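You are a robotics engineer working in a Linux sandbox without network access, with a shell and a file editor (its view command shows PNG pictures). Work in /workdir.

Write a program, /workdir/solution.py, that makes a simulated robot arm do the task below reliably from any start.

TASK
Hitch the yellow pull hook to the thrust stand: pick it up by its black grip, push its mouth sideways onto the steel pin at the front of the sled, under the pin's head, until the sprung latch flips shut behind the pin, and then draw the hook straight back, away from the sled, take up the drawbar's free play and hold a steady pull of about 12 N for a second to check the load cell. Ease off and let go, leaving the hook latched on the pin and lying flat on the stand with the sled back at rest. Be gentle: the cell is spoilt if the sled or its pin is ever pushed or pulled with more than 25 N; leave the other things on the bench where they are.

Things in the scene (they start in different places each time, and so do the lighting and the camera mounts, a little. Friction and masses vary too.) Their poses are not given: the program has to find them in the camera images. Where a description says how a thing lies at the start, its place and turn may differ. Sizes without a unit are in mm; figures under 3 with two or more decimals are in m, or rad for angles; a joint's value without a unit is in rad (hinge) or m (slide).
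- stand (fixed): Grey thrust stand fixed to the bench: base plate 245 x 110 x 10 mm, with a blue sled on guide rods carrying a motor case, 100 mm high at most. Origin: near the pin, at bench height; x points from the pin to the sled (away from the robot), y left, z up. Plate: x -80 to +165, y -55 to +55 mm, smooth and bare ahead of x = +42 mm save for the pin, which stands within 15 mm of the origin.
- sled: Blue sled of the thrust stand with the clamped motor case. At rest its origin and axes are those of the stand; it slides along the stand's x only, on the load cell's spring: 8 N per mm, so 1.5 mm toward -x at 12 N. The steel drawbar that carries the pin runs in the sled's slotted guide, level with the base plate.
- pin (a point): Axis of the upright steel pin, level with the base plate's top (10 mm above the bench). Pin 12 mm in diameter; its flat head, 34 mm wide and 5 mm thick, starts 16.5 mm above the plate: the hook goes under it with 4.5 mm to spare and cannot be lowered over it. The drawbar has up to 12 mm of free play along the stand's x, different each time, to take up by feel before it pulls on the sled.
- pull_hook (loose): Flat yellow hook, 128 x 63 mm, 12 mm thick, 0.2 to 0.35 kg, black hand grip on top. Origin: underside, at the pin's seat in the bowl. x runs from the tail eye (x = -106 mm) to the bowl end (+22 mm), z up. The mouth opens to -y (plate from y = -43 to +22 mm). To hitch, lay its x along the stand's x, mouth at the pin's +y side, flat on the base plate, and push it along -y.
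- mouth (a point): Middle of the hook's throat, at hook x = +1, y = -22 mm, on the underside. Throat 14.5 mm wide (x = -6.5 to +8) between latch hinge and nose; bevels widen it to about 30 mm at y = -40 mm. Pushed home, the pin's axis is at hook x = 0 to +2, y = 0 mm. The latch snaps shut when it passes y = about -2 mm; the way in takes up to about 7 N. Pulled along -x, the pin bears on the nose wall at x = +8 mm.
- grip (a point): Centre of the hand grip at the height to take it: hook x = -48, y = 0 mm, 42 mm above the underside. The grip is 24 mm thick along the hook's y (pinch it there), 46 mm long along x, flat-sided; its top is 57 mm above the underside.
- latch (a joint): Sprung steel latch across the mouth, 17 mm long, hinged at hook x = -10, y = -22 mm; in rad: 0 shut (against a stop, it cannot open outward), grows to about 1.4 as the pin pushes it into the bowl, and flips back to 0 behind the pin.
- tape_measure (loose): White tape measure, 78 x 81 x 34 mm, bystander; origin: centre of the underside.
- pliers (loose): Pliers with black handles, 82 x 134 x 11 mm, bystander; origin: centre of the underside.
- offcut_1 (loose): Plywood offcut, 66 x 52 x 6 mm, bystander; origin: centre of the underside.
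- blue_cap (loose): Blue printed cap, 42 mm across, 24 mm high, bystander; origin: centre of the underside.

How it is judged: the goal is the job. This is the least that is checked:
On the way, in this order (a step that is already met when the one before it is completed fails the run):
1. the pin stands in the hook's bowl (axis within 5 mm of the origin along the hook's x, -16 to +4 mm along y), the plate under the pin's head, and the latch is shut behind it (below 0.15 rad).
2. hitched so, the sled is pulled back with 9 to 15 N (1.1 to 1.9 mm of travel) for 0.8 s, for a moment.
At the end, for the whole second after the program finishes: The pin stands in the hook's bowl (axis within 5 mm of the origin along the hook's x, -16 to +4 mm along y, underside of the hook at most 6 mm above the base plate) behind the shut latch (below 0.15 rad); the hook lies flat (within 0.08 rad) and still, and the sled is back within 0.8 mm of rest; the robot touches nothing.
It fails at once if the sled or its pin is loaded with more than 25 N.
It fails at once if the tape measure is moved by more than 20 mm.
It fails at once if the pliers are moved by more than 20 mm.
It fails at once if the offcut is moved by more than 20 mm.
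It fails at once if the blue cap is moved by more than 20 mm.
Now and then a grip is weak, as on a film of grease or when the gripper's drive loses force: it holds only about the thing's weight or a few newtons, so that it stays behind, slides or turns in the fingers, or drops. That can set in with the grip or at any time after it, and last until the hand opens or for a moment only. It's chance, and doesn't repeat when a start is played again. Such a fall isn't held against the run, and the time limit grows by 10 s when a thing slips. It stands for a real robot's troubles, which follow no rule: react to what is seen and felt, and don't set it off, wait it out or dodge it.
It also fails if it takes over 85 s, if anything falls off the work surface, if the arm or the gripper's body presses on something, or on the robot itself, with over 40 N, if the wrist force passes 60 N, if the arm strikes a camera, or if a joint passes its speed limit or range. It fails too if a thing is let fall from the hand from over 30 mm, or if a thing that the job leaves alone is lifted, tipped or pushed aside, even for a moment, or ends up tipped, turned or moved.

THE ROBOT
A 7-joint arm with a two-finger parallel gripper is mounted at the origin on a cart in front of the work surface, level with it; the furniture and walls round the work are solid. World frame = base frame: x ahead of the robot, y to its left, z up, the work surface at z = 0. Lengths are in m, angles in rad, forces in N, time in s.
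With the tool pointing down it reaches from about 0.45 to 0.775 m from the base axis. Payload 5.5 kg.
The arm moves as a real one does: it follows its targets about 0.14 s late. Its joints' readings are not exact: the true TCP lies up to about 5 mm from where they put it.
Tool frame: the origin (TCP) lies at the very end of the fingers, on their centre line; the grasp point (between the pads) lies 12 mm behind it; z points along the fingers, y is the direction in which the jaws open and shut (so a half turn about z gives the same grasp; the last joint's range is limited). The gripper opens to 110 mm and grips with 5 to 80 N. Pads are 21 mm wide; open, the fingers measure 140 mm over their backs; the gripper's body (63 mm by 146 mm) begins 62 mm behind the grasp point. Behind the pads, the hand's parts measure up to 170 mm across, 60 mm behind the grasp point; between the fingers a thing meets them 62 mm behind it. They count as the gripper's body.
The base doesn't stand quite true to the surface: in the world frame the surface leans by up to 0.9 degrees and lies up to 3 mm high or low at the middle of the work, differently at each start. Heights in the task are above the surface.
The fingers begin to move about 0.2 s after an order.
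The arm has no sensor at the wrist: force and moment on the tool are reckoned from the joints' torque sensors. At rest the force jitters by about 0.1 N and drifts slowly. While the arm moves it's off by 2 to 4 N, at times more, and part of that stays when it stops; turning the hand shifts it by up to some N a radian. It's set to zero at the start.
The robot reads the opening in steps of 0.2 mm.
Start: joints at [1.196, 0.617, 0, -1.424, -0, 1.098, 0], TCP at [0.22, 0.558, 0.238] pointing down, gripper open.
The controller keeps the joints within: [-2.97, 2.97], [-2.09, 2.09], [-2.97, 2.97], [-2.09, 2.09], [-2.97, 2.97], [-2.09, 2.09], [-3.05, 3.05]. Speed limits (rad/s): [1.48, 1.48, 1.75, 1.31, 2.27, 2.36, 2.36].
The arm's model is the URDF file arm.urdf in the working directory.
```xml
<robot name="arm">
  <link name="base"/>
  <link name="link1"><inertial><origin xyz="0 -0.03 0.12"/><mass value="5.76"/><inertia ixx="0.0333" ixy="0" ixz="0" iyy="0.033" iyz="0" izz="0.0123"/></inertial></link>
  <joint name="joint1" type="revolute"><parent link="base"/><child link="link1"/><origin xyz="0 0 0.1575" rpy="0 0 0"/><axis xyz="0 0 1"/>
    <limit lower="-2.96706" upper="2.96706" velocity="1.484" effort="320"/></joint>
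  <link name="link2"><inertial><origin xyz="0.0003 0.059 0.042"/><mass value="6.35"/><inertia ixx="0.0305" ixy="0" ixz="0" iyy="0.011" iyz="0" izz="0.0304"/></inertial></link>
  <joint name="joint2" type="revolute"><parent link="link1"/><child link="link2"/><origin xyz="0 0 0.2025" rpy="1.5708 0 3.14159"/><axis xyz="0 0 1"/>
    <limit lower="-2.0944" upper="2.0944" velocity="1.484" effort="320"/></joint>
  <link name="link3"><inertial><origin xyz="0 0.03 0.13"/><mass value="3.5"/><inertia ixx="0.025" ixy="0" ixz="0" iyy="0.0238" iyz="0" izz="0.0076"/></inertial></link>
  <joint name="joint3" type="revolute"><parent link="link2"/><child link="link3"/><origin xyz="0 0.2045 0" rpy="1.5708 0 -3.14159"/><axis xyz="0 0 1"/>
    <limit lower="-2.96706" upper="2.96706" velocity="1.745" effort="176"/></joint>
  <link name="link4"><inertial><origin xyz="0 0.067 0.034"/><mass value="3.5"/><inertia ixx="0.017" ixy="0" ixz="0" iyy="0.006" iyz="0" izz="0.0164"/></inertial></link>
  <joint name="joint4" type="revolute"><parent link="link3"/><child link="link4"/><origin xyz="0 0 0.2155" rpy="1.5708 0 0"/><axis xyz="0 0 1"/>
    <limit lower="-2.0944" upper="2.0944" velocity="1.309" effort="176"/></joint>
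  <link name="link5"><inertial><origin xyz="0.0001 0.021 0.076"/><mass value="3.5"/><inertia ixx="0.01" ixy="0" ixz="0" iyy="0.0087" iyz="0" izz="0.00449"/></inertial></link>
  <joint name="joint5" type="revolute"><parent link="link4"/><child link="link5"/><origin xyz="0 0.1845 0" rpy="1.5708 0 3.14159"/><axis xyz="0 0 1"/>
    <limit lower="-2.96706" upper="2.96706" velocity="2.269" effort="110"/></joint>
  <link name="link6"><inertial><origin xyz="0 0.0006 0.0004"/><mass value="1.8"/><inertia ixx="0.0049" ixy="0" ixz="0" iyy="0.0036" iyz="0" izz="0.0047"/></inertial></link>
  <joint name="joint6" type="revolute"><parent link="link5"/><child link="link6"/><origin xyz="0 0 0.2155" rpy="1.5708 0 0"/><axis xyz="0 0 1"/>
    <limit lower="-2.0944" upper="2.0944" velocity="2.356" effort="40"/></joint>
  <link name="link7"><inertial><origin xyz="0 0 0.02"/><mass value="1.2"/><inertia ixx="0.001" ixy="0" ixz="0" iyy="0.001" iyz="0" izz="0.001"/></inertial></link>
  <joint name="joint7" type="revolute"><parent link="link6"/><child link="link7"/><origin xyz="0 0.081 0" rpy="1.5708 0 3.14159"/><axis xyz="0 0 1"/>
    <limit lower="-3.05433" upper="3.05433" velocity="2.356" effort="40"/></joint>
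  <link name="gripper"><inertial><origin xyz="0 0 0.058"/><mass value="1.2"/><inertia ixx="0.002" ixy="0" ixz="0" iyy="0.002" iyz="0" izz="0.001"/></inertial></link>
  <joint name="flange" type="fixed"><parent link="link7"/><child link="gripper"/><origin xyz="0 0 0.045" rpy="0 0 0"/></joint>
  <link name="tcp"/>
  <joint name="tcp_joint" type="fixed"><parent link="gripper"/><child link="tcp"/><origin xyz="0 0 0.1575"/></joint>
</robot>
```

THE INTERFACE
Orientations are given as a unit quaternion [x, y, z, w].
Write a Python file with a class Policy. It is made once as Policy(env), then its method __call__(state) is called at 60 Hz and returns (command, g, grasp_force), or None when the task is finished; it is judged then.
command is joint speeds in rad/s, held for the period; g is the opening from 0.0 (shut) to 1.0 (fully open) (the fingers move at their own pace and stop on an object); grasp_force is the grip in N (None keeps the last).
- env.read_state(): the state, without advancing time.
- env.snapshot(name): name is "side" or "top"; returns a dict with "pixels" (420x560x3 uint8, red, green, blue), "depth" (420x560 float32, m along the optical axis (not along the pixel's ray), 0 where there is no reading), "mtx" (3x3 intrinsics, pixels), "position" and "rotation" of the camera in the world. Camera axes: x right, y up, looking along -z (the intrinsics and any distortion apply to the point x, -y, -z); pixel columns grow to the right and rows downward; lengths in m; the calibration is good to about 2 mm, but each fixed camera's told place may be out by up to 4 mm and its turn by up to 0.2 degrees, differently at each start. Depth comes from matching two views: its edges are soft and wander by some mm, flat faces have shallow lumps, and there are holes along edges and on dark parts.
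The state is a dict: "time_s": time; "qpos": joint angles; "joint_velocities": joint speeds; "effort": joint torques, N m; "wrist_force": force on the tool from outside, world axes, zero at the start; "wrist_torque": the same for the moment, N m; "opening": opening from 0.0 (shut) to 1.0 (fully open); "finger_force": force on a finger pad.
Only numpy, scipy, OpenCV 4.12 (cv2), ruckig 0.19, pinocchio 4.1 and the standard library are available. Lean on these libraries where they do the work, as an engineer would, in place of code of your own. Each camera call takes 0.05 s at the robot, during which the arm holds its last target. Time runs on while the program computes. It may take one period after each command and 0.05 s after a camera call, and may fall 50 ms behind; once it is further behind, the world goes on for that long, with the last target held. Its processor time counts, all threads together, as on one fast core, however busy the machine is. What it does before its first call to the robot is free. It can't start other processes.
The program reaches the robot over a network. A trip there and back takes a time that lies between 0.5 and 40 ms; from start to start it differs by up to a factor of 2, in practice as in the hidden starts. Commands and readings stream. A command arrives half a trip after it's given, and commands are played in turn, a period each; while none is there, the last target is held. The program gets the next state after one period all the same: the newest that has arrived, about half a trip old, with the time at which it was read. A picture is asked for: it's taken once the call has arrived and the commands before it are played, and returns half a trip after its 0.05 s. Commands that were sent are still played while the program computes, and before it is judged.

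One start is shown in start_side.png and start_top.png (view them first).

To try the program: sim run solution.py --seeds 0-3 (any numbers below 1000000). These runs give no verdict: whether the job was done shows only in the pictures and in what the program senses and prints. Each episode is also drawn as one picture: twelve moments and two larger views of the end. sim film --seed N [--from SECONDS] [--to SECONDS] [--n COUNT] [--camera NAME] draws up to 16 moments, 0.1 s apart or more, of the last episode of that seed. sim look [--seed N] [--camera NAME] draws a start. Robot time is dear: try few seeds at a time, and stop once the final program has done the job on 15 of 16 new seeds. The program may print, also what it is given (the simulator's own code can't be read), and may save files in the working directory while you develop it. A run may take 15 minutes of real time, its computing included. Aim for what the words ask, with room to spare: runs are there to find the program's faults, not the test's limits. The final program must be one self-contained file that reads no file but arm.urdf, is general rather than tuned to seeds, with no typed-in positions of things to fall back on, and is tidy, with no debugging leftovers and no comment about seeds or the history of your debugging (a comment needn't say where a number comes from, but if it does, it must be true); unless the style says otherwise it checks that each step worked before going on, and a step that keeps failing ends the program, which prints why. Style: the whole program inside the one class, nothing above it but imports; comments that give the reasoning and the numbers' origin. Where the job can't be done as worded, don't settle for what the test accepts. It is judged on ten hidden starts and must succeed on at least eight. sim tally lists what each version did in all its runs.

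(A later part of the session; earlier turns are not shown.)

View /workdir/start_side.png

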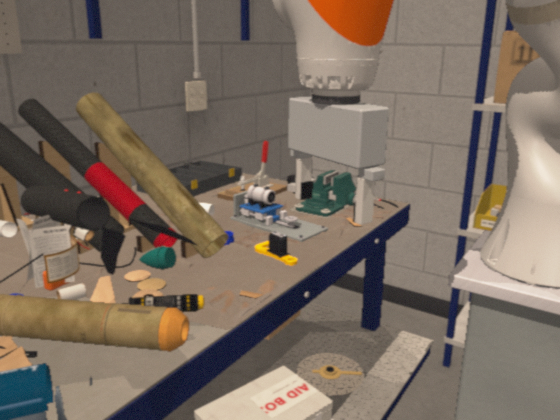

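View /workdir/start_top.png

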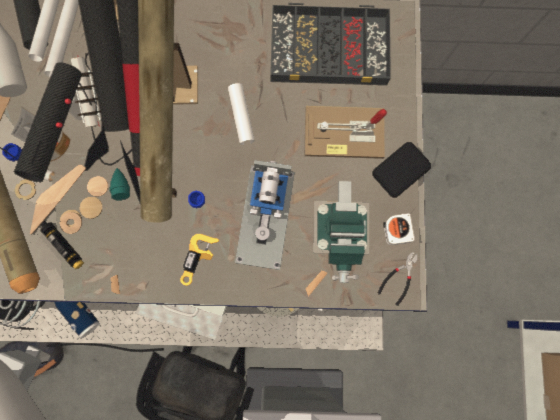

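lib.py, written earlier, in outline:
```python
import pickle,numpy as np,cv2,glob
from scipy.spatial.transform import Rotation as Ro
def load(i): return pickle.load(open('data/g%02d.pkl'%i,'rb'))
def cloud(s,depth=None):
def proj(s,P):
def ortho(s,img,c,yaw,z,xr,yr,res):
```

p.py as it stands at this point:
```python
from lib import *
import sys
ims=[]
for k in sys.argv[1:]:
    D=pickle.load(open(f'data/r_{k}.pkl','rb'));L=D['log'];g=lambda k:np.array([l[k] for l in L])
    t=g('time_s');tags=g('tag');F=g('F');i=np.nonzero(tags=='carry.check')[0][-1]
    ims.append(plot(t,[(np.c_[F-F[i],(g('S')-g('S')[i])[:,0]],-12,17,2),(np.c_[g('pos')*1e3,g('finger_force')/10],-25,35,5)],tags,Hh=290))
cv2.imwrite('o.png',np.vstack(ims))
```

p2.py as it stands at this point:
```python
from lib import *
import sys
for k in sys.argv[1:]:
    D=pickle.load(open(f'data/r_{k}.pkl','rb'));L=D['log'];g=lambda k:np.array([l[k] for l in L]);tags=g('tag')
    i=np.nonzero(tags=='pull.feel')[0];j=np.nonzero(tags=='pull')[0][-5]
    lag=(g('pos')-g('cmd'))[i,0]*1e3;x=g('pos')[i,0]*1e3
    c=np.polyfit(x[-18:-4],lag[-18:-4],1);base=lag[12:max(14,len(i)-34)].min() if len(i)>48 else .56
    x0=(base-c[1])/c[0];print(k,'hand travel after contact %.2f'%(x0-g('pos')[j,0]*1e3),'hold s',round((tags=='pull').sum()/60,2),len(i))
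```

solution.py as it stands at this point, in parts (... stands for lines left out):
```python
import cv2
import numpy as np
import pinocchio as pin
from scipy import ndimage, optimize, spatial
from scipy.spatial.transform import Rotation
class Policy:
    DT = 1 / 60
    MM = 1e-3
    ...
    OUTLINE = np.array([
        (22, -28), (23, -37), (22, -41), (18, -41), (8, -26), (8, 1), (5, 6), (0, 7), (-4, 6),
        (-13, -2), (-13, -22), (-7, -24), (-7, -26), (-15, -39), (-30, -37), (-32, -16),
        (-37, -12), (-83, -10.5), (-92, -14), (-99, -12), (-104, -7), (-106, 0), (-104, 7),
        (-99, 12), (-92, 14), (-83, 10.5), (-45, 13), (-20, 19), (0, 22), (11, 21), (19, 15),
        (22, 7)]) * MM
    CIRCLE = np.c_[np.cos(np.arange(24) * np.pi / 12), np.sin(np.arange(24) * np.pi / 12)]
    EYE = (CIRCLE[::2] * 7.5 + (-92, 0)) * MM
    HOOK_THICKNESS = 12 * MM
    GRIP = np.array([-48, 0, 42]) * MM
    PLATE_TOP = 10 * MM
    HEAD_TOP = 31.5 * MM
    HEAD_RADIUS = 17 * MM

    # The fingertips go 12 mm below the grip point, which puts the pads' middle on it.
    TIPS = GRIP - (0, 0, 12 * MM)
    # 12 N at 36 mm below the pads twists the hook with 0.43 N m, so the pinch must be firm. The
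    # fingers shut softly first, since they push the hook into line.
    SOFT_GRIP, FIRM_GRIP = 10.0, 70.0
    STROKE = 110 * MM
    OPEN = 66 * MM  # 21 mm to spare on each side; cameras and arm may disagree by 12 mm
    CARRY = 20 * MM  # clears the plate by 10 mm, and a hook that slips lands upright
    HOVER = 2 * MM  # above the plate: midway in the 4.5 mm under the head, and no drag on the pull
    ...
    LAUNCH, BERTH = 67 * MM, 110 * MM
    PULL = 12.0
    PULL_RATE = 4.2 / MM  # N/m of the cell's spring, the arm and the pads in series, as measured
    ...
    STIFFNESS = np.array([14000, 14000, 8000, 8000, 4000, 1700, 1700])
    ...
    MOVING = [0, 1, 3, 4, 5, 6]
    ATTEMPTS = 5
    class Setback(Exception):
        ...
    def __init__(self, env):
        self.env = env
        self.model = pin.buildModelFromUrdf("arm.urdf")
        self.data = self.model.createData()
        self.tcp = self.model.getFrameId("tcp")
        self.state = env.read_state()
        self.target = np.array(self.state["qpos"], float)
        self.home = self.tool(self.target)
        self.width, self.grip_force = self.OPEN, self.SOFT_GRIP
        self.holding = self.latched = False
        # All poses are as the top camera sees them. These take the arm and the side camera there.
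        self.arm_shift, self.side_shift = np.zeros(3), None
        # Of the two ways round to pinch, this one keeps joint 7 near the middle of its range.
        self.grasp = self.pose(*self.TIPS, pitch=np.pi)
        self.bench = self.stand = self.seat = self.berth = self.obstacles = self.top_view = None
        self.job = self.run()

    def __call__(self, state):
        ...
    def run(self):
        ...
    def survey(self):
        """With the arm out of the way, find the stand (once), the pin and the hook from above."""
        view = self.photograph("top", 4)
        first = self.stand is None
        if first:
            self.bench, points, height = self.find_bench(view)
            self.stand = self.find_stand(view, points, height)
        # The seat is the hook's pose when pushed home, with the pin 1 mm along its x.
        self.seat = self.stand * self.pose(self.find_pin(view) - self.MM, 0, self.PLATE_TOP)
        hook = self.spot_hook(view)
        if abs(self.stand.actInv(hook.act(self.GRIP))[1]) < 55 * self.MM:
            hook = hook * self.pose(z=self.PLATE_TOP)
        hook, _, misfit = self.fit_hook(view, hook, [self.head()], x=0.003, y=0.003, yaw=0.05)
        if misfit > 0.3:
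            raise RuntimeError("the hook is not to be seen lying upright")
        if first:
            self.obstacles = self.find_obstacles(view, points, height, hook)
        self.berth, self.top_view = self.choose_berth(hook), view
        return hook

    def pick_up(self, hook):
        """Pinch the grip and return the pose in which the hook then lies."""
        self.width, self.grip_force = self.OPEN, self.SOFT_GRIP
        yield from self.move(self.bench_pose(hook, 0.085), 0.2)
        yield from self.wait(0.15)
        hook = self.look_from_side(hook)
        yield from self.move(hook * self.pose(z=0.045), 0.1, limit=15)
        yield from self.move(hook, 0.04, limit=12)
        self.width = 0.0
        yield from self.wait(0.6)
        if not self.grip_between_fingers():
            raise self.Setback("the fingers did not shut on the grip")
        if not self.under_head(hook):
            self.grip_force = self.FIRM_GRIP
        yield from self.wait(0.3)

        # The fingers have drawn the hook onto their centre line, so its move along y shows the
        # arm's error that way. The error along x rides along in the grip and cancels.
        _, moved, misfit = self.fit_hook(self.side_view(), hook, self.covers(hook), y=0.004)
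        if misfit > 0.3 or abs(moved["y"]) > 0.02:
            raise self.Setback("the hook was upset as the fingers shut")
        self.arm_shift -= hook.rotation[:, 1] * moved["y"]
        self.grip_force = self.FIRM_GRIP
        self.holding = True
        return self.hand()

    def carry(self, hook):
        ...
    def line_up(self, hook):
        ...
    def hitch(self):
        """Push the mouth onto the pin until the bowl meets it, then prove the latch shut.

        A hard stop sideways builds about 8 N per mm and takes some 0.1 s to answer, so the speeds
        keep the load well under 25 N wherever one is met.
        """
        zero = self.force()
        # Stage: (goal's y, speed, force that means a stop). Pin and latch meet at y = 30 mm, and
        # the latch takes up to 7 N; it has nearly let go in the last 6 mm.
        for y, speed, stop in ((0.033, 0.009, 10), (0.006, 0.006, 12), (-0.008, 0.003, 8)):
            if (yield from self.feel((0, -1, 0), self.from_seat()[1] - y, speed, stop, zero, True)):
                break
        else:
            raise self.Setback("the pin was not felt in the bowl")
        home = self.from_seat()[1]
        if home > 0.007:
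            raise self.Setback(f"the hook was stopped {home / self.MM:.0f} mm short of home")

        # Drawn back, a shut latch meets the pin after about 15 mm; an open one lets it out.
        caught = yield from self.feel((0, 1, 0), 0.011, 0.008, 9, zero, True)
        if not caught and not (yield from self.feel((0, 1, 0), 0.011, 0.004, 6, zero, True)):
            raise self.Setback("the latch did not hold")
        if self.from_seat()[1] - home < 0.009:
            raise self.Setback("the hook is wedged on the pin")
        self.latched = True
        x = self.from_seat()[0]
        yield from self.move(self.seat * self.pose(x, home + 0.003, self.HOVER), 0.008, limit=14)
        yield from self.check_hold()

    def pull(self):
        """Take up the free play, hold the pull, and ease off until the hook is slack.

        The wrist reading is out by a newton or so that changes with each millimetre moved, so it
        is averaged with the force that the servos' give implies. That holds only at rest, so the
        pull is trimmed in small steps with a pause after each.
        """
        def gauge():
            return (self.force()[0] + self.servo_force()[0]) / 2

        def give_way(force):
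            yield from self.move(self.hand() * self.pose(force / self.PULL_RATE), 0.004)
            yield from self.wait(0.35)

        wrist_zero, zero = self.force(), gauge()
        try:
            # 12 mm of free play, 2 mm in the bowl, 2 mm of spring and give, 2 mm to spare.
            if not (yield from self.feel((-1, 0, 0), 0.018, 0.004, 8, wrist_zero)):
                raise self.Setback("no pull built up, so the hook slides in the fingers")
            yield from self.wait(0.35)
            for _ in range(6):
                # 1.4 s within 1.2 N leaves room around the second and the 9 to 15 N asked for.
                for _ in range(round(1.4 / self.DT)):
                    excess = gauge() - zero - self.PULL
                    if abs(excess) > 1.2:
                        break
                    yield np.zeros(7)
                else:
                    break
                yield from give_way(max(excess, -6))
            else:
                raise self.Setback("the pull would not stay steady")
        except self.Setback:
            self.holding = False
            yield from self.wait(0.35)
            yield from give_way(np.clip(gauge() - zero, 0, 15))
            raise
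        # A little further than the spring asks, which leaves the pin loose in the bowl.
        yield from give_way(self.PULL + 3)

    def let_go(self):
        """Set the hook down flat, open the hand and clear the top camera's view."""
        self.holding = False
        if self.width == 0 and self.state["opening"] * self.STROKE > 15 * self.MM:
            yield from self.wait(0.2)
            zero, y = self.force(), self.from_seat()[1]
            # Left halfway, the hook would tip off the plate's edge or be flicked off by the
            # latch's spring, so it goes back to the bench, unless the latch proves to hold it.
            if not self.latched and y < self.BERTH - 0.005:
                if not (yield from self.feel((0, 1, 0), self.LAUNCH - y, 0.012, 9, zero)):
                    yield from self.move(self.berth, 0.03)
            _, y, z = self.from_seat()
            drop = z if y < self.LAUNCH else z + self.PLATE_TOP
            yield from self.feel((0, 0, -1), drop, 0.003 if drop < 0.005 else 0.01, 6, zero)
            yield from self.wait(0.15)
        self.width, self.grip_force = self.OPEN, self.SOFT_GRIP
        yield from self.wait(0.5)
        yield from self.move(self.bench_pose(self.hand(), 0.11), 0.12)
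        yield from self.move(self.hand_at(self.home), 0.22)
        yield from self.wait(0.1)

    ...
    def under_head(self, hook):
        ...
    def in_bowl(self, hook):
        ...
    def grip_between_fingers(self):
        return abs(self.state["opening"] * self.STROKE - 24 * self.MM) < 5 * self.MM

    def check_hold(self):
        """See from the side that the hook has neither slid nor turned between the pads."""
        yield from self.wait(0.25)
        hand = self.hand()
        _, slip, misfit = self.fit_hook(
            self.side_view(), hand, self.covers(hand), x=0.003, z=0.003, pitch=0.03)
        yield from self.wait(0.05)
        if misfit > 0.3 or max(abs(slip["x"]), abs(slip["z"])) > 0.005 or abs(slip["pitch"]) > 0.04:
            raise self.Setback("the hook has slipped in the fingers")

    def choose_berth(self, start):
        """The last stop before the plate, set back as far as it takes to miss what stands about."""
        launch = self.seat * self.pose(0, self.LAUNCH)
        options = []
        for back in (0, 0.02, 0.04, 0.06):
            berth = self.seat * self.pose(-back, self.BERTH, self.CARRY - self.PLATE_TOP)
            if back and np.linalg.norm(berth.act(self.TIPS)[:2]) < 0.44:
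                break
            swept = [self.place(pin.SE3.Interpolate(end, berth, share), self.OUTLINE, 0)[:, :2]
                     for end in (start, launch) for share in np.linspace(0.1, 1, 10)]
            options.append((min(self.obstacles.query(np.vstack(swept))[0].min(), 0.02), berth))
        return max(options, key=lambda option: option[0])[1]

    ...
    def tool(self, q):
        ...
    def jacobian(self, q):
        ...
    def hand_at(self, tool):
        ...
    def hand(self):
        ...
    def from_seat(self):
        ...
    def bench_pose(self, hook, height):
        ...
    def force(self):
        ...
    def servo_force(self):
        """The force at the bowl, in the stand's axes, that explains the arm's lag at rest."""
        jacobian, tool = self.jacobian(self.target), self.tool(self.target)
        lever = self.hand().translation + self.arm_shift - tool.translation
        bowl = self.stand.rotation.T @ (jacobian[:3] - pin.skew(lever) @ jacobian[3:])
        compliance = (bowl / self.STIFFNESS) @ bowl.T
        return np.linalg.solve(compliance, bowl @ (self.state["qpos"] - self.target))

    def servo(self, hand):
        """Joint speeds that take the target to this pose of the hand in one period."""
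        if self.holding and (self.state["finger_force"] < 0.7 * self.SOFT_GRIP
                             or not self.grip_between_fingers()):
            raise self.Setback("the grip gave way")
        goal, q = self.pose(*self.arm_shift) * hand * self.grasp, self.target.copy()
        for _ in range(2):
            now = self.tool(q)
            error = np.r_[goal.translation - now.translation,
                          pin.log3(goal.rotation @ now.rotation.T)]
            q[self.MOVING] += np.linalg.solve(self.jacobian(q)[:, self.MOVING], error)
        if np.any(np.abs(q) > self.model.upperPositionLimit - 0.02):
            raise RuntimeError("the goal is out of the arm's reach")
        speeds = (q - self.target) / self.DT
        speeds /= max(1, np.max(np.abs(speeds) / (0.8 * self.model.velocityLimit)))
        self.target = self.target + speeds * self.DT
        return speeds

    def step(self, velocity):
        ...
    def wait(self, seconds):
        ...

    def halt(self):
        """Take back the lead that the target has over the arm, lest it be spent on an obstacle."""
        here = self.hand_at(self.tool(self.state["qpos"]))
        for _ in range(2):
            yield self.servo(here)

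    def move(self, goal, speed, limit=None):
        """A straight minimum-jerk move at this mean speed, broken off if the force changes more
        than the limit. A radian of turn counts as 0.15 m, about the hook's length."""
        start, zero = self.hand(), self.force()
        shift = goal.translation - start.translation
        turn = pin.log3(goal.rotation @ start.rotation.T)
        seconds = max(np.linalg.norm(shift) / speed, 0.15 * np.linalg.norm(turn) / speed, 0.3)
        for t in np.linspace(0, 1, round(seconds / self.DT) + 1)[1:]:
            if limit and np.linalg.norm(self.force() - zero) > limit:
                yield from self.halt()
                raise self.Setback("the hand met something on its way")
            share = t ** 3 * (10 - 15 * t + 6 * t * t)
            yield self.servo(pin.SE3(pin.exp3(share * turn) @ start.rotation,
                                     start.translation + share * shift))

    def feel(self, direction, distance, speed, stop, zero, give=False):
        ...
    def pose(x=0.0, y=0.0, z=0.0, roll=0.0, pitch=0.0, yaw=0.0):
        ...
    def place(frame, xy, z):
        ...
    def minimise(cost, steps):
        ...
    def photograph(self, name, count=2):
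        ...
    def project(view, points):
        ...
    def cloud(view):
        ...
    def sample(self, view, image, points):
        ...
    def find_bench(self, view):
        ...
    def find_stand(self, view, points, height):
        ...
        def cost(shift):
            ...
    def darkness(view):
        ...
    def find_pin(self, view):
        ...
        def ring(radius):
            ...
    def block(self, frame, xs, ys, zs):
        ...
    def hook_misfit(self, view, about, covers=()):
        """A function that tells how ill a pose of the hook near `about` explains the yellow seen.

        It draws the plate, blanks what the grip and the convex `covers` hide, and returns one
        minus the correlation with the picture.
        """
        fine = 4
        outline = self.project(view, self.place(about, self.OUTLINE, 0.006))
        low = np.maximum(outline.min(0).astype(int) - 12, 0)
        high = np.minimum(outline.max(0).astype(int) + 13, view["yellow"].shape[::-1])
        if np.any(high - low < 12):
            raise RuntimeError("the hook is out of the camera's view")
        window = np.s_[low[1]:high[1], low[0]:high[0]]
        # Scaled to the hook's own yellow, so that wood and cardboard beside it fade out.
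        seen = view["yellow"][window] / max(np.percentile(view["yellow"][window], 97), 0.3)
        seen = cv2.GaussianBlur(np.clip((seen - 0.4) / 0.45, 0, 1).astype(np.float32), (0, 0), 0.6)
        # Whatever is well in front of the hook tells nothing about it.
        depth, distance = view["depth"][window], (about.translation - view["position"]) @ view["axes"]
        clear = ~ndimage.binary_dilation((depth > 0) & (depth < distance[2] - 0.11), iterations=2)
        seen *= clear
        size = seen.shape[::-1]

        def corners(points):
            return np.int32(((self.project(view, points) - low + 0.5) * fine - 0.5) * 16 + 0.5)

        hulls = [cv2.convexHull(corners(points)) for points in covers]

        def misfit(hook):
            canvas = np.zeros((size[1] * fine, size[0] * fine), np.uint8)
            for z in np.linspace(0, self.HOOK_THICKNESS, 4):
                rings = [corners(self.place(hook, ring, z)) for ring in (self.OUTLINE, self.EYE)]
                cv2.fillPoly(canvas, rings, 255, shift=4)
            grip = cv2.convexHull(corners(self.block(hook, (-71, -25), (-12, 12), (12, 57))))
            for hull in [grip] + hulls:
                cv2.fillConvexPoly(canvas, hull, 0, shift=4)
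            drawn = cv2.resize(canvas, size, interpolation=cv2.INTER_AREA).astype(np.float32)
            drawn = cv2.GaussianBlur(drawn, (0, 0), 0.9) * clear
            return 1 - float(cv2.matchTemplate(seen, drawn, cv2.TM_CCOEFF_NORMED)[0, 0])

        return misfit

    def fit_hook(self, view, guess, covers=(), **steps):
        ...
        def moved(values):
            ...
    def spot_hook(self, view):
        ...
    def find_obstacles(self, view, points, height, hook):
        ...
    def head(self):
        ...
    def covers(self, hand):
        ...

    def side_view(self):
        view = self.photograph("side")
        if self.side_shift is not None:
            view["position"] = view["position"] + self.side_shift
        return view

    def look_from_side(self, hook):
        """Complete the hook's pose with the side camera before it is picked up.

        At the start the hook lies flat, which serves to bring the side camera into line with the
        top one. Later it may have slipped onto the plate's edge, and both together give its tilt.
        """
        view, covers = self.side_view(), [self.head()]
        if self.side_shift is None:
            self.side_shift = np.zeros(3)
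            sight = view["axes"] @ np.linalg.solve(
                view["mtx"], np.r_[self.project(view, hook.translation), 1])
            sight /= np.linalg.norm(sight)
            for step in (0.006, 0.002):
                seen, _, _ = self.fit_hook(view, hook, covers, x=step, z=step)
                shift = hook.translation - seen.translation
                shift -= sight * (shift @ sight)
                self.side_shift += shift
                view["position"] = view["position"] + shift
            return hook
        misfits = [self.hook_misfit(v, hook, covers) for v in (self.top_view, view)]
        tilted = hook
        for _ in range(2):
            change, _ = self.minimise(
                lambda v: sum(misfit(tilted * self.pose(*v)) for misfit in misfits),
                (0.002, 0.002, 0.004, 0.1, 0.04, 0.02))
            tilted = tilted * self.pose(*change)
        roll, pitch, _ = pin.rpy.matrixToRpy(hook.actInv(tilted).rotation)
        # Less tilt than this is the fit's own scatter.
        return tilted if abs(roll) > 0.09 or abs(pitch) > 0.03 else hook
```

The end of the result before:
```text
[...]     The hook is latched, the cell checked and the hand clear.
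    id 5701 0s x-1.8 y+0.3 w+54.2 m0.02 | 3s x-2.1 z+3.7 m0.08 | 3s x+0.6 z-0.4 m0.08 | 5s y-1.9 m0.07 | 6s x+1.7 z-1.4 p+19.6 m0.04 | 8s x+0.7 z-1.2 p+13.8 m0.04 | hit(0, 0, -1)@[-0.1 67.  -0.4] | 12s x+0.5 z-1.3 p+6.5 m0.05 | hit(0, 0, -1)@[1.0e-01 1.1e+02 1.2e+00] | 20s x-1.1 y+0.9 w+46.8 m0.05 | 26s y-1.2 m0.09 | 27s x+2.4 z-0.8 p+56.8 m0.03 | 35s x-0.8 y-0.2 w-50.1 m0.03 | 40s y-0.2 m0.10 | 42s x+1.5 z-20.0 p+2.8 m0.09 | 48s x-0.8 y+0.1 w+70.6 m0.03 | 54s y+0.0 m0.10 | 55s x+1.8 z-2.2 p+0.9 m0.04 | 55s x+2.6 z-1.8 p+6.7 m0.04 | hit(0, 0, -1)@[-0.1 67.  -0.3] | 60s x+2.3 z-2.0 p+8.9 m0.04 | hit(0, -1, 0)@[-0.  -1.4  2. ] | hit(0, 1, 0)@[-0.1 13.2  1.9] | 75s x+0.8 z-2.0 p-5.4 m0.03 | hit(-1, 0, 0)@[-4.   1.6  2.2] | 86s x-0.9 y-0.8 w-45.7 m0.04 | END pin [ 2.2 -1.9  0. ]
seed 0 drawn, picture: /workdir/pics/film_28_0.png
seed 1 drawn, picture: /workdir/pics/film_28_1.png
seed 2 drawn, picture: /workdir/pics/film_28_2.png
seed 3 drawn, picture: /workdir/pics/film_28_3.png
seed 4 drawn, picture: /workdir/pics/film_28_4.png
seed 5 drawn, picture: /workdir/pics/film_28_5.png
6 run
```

```bash
cd /workdir; cat > p.py <<'E'
from lib import *
import sys
ims=[]
for a in sys.argv[1:]:
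    k,t0,t1=a.split(':')
    D=pickle.load(open(f'data/r_{k}.pkl','rb'));L=[l for l in D['log'] if float(t0)<l['time_s']<float(t1)];g=lambda k:np.array([l[k] for l in L])
    t=g('time_s');tags=g('tag');F=g('F')
    ims.append(plot(t,[(F,-20,25,5),(np.c_[g('pos')*1e3,g('finger_force')/2,g('opening')*110],-25,45,5)],tags,Hh=290))
cv2.imwrite('o.png',np.vstack(ims))
E
python p.py 5828:6:34 5701:11:44 5356:8:16; sim film --seed 5 --from 12.5 --to 28 --n 16; sim tally
```

View /workdir/o.png

```text
picture: /workdir/pics/part_0_5.png
version 1, grab.py: 1 runs, on seeds 0; peak wrist force 0 N, highest fall 0 mm, largest shift of a thing to be left alone 0 mm
version 2, grab.py: 11 runs, on seeds 1-11; peak wrist force 0 N, highest fall 0 mm, largest shift of a thing to be left alone 0 mm
version 3, exp.py: 1 runs, on seeds 0; peak wrist force 23 N, highest fall 0 mm, largest shift of a thing to be left alone 0 mm
version 4, dev.py: 3 runs, on seeds 1-3; peak wrist force 11 N, highest fall 0 mm, largest shift of a thing to be left alone 0 mm
version 5, dev.py: 6 runs, on seeds 4-9; peak wrist force 14 N, highest fall 0 mm, largest shift of a thing to be left alone 0 mm
version 6, dev.py: 6 runs, on seeds 0-5; peak wrist force 31 N, highest fall 10 mm, largest shift of a thing to be left alone 0 mm
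The program as it stands hasn't run.
```

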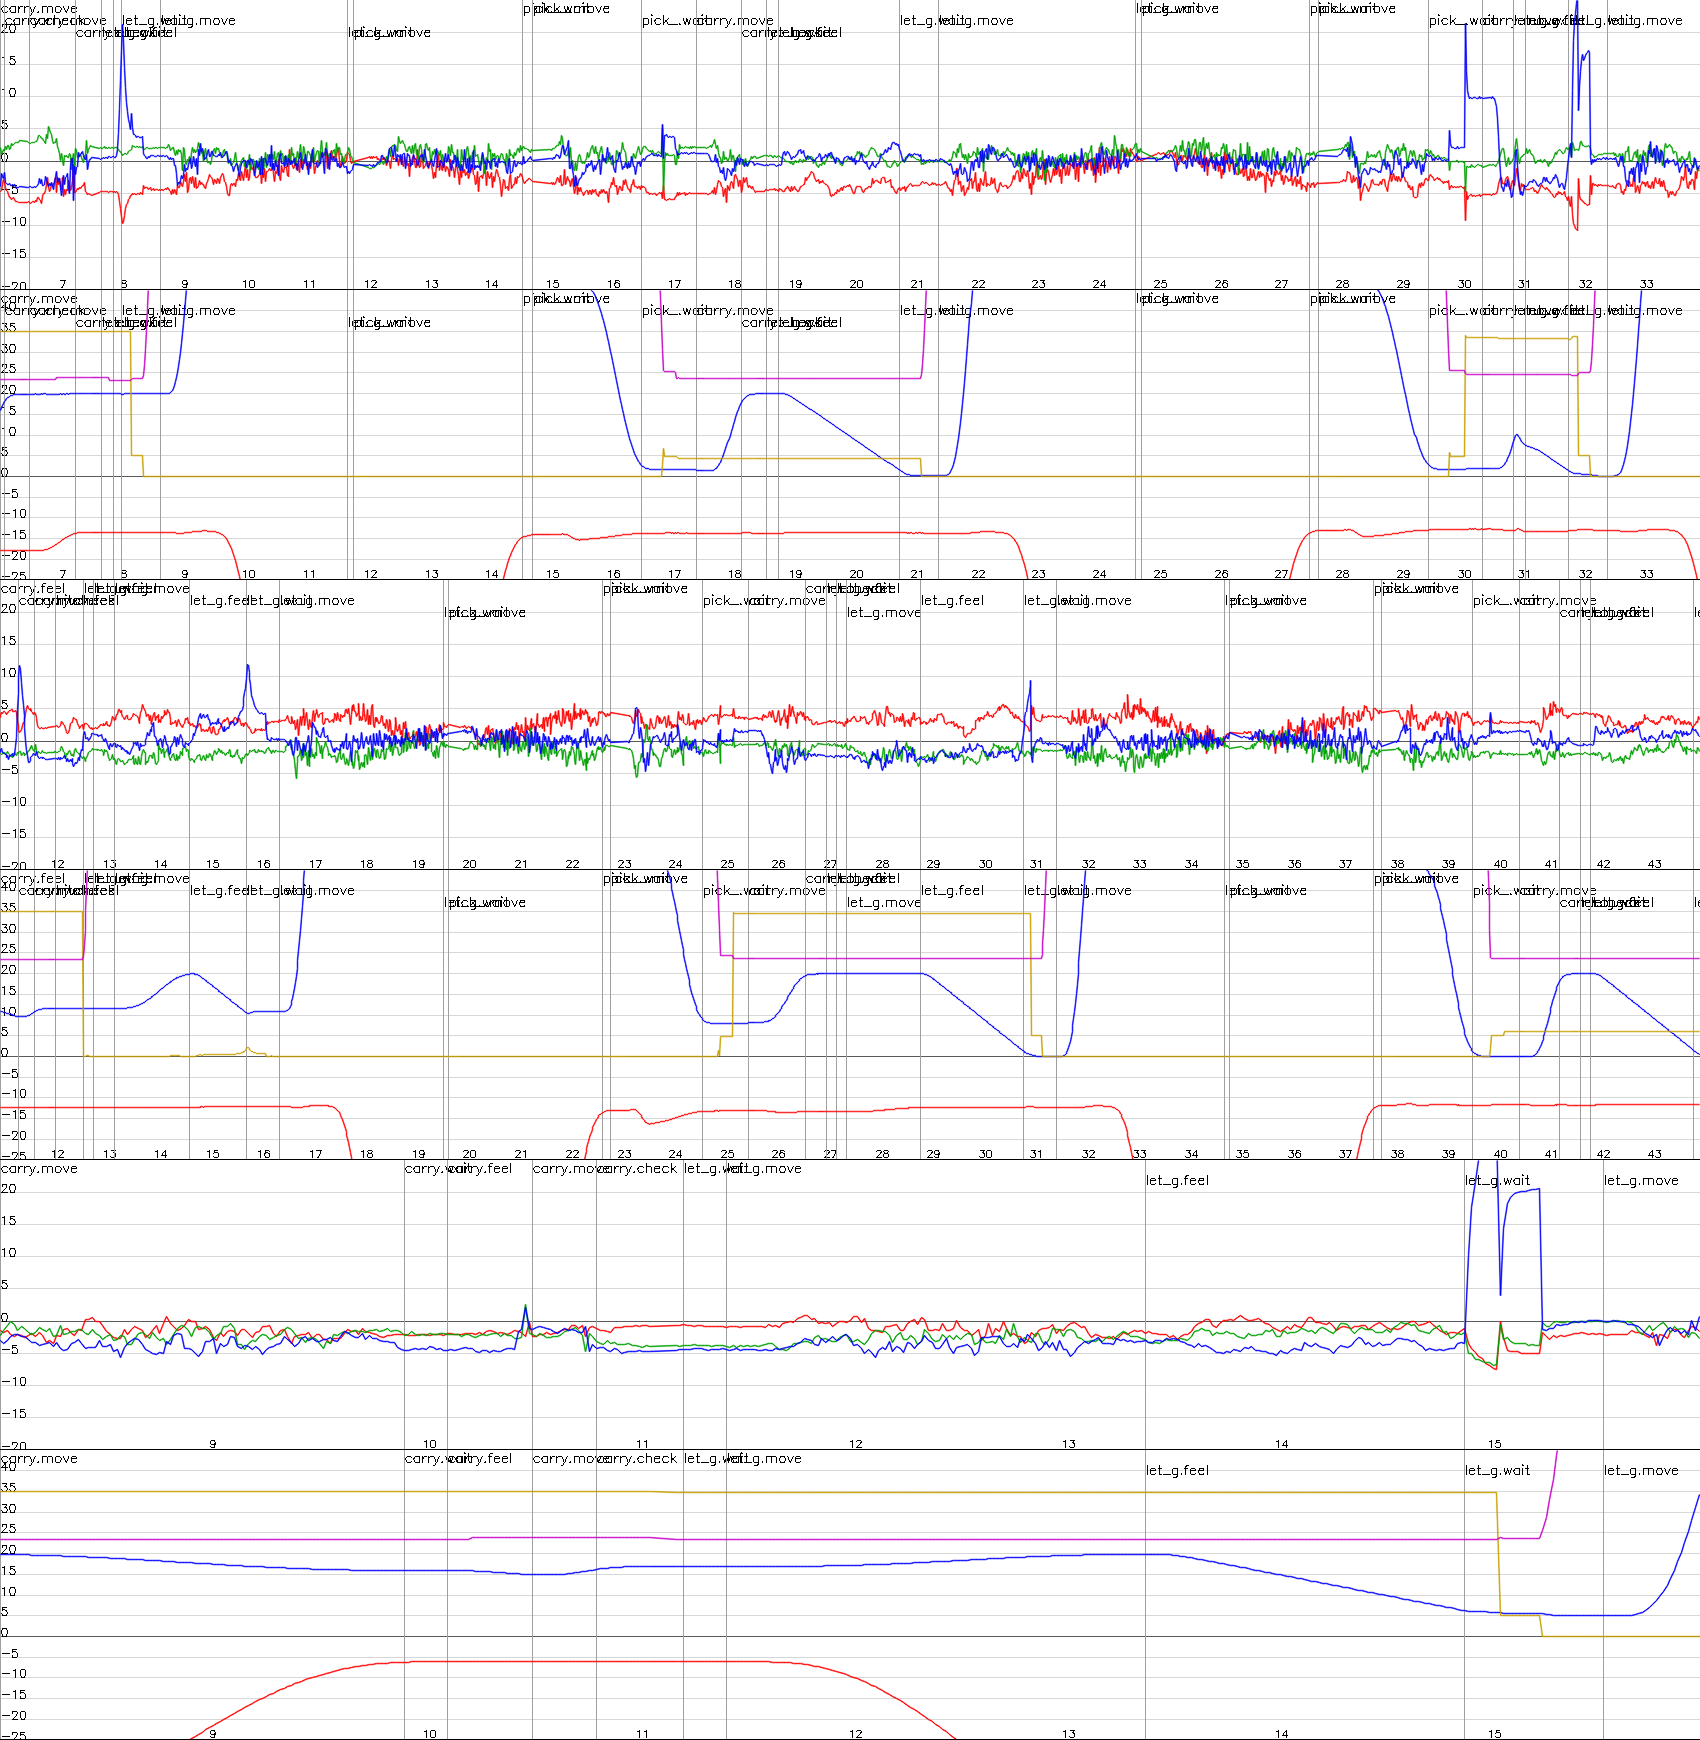

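```bash
cd /workdir; cat > tune.py <<'E'
from lib import *
import pinocchio as pin,itertools
src=open('solution.py').read()
V=[]
for f in glob.glob('data/r_*.pkl'):
    for v in pickle.load(open(f,'rb'))['views']:
        if 'fits' in v and v['name']=='side':
            v['rgb']=v['rgb'].astype(np.float32);r,g,b=cv2.split(v['rgb']);v['yellow']=(np.minimum(r,g)-b)/(np.maximum(r,g)+20);v['depth']=v['depth'].astype(np.float32);V.append(v)
print(len(V))
for lo,w,sg in [(.4,.45,.9),(.3,.45,.9),(.3,.35,.9),(.25,.35,.9),(.2,.6,.9),(.3,.35,.75),(.35,.25,.75)]:
    ns={};exec(src.replace('(seen - 0.4) / 0.45',f'(seen - {lo}) / {w}').replace('(0, 0), 0.9)',f'(0, 0), {sg})'),ns);P=ns['Policy'].__new__(ns['Policy'])
    R=[];M=[]
    for v in V:
        g,c,k,pos=v['fits'][-1];v['position']=pos
        _,d,m=P.fit_hook(v,pin.SE3(g),c,x=.003,z=.003,pitch=.03)
        if abs(d['z'])<.005 and abs(d['pitch'])<.045: (R if 'pitch' in k else M).append([d['x']*1e3,d['z']*1e3,d['pitch']*1e3,m*100])
    print(lo,w,sg,'held',np.mean(R,0).round(1),np.std(R,0).round(1),'lying',np.mean(M,0).round(1),np.std(M,0).round(1),np.max(M,0)[3].round(1))
E
python tune.py
```

```text
86
0.4 0.45 0.9 held [ 1.  -1.1  6.3  3.7] [1.  0.6 6.7 1.3] lying [0.2 0.3 5.5 6.8] [1.8 1.2 8.4 2. ] 11.8
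0.3 0.45 0.9 held [ 0.9 -1.2  4.   2.5] [1.1 0.6 5.7 2.1] lying [0.3 0.2 4.  5. ] [1.7 1.1 9.5 3.4] 17.8
0.3 0.35 0.9 held [ 0.9 -1.2  4.5  2.5] [1.  0.6 7.9 3. ] lying [0.3 0.2 3.7 4.9] [ 1.7  1.1 10.2  5.1] 24.6
0.25 0.35 0.9 held [ 0.8 -1.2  3.   2.8] [1.1 0.6 8.3 4.2] lying [0.3 0.2 2.8 4.8] [1.7 1.1 9.2 6.9] 31.4
0.2 0.6 0.9 held [ 0.8 -1.3  3.5  2.7] [1.1 0.6 6.3 2.7] lying [0.4 0.1 3.5 4.6] [1.6 1.  8.5 4.2] 20.3
0.3 0.35 0.75 held [ 0.9 -1.2  4.2  2.4] [1.  0.6 6.  3.1] lying [0.4 0.2 4.2 4.9] [ 1.8  1.1 10.9  5. ] 24.6
0.35 0.25 0.75 held [ 1.  -1.2  4.7  2.5] [1.  0.6 6.1 3.5] lying [0.3 0.2 3.4 5.3] [1.8 1.1 8.2 5.9] 27.8
```

```bash
cd /workdir; python - <<'E'
s=open('solution.py').read()
def between(a,b,new):
    global s
    i=s.index(a);j=s.index(b,i) if b else len(s);s=s[:i]+new+s[j:]
def rep(a,b):
    global s
    assert a in s,a;s=s.replace(a,b)
between('    def look_from_side',None,'''    def look_from_side(self, hook):
        """Settle how the hook lies, and bring the side camera into line with the top one on it.

        At the start the hook lies flat on the bench. Later it may have slipped onto the plate or
        across its edge, and the pose of rest that best suits both pictures is taken.
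        """
        view, covers = self.side_view(), [self.head()]
        if self.side_shift is None:
            self.side_shift = np.zeros(3)
        else:
            fits = [self.fit_hook(self.top_view, rest, covers, x=0.002, y=0.002, yaw=0.02)
                    for rest in self.poses_of_rest(hook)]
            from_side = self.hook_misfit(view, hook, covers)
            hook = min(fits, key=lambda fit: fit[2] + from_side(fit[0]))[0]
        sight = hook.translation - view["position"]
        sight /= np.linalg.norm(sight)
        for step in (0.006, 0.002):
            seen, _, _ = self.fit_hook(view, hook, covers, x=step, z=step)
            shift = hook.translation - seen.translation
            shift -= sight * (shift @ sight)
            self.side_shift += shift
            view["position"] = view["position"] + shift
        return hook

    def poses_of_rest(self, hook):
        """The ways a hook seen here can lie: its weight as low as the bench and plate allow."""
        flat = self.bench_pose(hook, 0)
        rim = np.vstack([self.OUTLINE + share * (np.roll(self.OUTLINE, 1, axis=0) - self.OUTLINE)
                         for share in (0, 0.25, 0.5, 0.75)])
        x, y, _ = self.place(self.stand.actInv(flat), rim, 0).T
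        inside = np.minimum(x + 0.08, self.PLATE_SIDE - np.abs(y))
        underside = np.c_[np.ones(len(rim)), rim]
        planes = set()
        # The plate's edge is known to about 3 mm, the centre of mass to about 10 mm.
        for margin in (-0.003, 0, 0.003):
            for centre in ((-50, -10), (-50, 6), (-32, -10), (-32, 6)):
                plane = optimize.linprog(np.r_[1, np.array(centre) * self.MM], -underside,
                                         -self.PLATE_TOP * (inside > margin), bounds=(None, None))
                planes.add(tuple(plane.x.round(3)))
        return [flat * self.pose(z=z, roll=np.arctan(rise_y), pitch=-np.arctan(rise_x))
                for z, rise_x, rise_y in planes]
''')
rep("    PLATE_TOP = 10 * MM\n","    PLATE_TOP, PLATE_SIDE = 10 * MM, 55 * MM\n")
rep("[1]) < 55 * self.MM:","[1]) < self.PLATE_SIDE:")
between("        self.width = 0.0\n","        # The fingers have drawn","        yield from self.pinch()\n\n")
rep('''        self.grip_force = self.FIRM_GRIP
        self.holding = True
        return self.hand()
''','''        self.holding, self.sag = True, 0.0
        return self.hand()

    def pinch(self):
        """Shut the fingers on the grip, afresh if the pads do not report a firm hold."""
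        for _ in range(3):
            self.width = 0.0
            yield from self.wait(0.6)
            if not self.grip_between_fingers():
                raise self.Setback("the fingers did not shut on the grip")
            self.grip_force = self.FIRM_GRIP
            yield from self.wait(0.35)
            if self.grip_is_firm():
                return
            print(f"At {self.state['time_s']:.1f} s: the pinch is weak; opening to pinch again.")
            self.width, self.grip_force = self.OPEN, self.SOFT_GRIP
            yield from self.wait(0.6)
        raise self.Setback("the pinch stays weak")
''')
rep("        self.holding = self.latched = False\n","        self.holding = self.latched = False\n        self.sag = 0.0  # how far the hook was last seen to hang below its place in the hand\n")
rep('''24 * self.MM) < 5 * self.MM
''','''24 * self.MM) < 3 * self.MM

    def grip_is_firm(self):
        return self.state["finger_force"] > self.FIRM_GRIP / 2 and self.grip_between_fingers()
''')
between("        if self.holding and (self.state",'            raise self.Setback("the grip gave','        if self.holding and not self.grip_is_firm():\n')
between("        if misfit > 0.3 or max(","    def choose_berth",'''        # Up to these, bevels and the room under the head cope; the fit scatters by a fifth as much.
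        if misfit > 0.3 or max(abs(slip["x"]), abs(slip["z"])) > 0.005 or abs(slip["pitch"]) > 0.04:
            self.sag = max(-slip["z"] - 0.003, 0)
            raise self.Setback("the hook has slipped in the fingers")

''')
rep('''            drop = z if y < self.LAUNCH else z + self.PLATE_TOP
            yield from self.feel((0, 0, -1), drop, 0.003 if drop < 0.005 else 0.01, 6, zero)
''','''            drop = z - self.sag + (0 if y < self.LAUNCH else self.PLATE_TOP)
            yield from self.feel((0, 0, -1), drop, 0.003 if drop < 0.005 else 0.006, 6, zero)
''')
between("    def pull(self):","    def let_go",'''    def pull(self):
        """Take up the free play, hold the pull, and ease off whatever came of it."""
        zero = self.pull_gauge()
        try:
            # 12 mm of free play, 2 mm in the bowl, 2 mm of spring and give, 2 mm to spare.
            if not (yield from self.feel((-1, 0, 0), 0.018, 0.004, 8, self.force())):
                raise self.Setback("no pull built up, so the hook slides in the fingers")
            yield from self.hold_pull(zero)
        except self.Setback:
            yield from self.ease_off(zero)
            raise
        yield from self.ease_off(zero)

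    def hold_pull(self, zero):
        """Trim the pull in steps until it has stood within 1.2 N for 1.4 s, which leaves room
        around the 9 to 15 N and the second that are asked for."""
        for _ in range(6):
            yield from self.wait(0.35)
            for _ in range(round(1.4 / self.DT)):
                excess = self.pull_gauge() - zero - self.PULL
                if abs(excess) > 1.2:
                    break
                yield np.zeros(7)
            else:
                return
            # Half the pull at most in one step, in case the hook has slid and then bites again.
            yield from self.give_way(max(excess, -self.PULL / 2))
        raise self.Setback("the pull would not stay steady")

    def ease_off(self, zero):
        """Give way 4 N (1 mm) more than the spring asks, which leaves the pin loose in the bowl."""
        self.holding = False
        yield from self.wait(0.3)
        yield from self.give_way(np.clip(self.pull_gauge() - zero, 0, 15) + 4)

    def give_way(self, force):
        yield from self.move(self.hand() * self.pose(force / self.PULL_RATE), 0.004)

''')
rep('''    def servo(self, hand):''','''    def pull_gauge(self):
        """The force along the stand, good only at rest. The wrist reading is out by a newton or
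        so that changes with each millimetre moved, so it is averaged with the servos' give."""
        return (self.force()[0] + self.servo_force()[0]) / 2

    def servo(self, hand):''')
rep("if home > 0.007:","if home > 0.008:")
open('solution.py','w').write(s)
d=open('dev_tail.py').read()
i=d.index('    def move(s');j=d.index('Logged=')
d=d[:i]+'''    def ease_off(s,z):
        s.out.append('PULL %.1f'%(s.pull_gauge()-z))
        if SLED: s.tag='loaded';s.photograph('top',4)
        yield from Base.ease_off(s,z)
        if SLED: yield from s.wait(.4);s.tag='slack';s.photograph('top',4)
    def look_from_side(s,h):
        n=len(s.out);h=Base.look_from_side(s,h);r=s.stand.actInv(h);s.out[n:]=['LIES %s %s'%((r.translation*1e3).round(1),pin.rpy.matrixToRpy(r.rotation).round(3))];return h

'''+d[j:]
d=d.replace("FAULTS={","FAULTS={5701:('hitch.feel',.3,None,70),5828:('carry.move',2.5,None,70),5536:('hitch.feel',6,None,70),5405:('pull.hold_',.8,.25,24.6),4959:('carry.move',1.5,.25,25)}\nOLD={")
open('dev_tail.py','w').write(d)
E
sed -i "s/tags=='pull')/tags=='pull.hold_')/" sled.py p2.py
cat > t2.py <<'E'
from lib import *
import pinocchio as pin,solution,time
np.set_printoptions(precision=3,suppress=True)
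for k in (5701,5828,5082,4943):
    D=pickle.load(open(f'data/r_{k}.pkl','rb'));V=D['views']
    class E:
        def snapshot(s,n): v=s.v;return dict(pixels=v['rgb'],depth=v['depth'].astype(np.float32),mtx=v['mtx'],position=pos[n],rotation=Ro.from_matrix(v['axes']*(1,-1,-1)).as_quat())
        def read_state(s): return D['log'][0]
    pos={'top':V[0]['position'],'side':V[1]['position']};e=E();P=solution.Policy(e)
    for i,v in enumerate(V[:-1]):
        if v['name']=='top':
            e.v=v;h=P.survey();e.v=V[i+1];t=time.process_time();h=P.look_from_side(h);r=P.stand.actInv(h);print(k,round(v['t']),r.translation*1e3,pin.rpy.matrixToRpy(r.rotation),P.side_shift*1e3,len(P.poses_of_rest(h)),round(time.process_time()-t,2))
E
python t2.py
```

```text
5701 0 [-19.949 155.524  -0.   ] [ 0.     0.    -0.297] [ 0.198  1.476 -2.484] 1 0.09
5701 20 [-13.594  64.824   7.386] [-0.2   -0.048 -0.05 ] [-1.382  0.568 -2.712] 7 0.4
5701 35 [-11.379 109.753  -0.   ] [ 0.     0.    -0.011] [-0.866  0.98  -2.837] 1 0.14
5701 48 [-11.553 109.458  -0.   ] [ 0.     0.    -0.021] [-0.845  0.98  -2.809] 1 0.16
5828 0 [-18.222 161.461   0.   ] [ 0.     0.    -0.243] [ 0.233  2.489 -4.247] 1 0.09
5828 12 [-14.072 110.618   0.   ] [ 0.     0.    -0.002] [ 0.378  2.578 -4.23 ] 1 0.14
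5828 25 [-12.986 111.39   -0.   ] [ 0.     0.    -0.004] [ 1.002  2.999 -4.232] 1 0.15
5828 36 [-12.749 112.253  -0.   ] [ 0.     0.    -0.016] [ 0.68   2.844 -4.35 ] 1 0.15
5082 0 [ 43.236 151.564  -0.   ] [ 0.    0.   -0.28] [-1.278 -0.179 -1.495] 1 0.08
5082 41 [-9.2    0.396 10.   ] [ 0.    -0.     0.018] [-1.92  -1.055 -0.429] 1 0.17
4943 0 [ 37.138 138.1     0.   ] [ 0.     0.    -0.067] [-1.954 -0.103 -2.422] 1 0.07
4943 38 [-11.602   1.59   10.   ] [ 0.     0.    -0.008] [-3.892 -2.13  -0.453] 1 0.15
```

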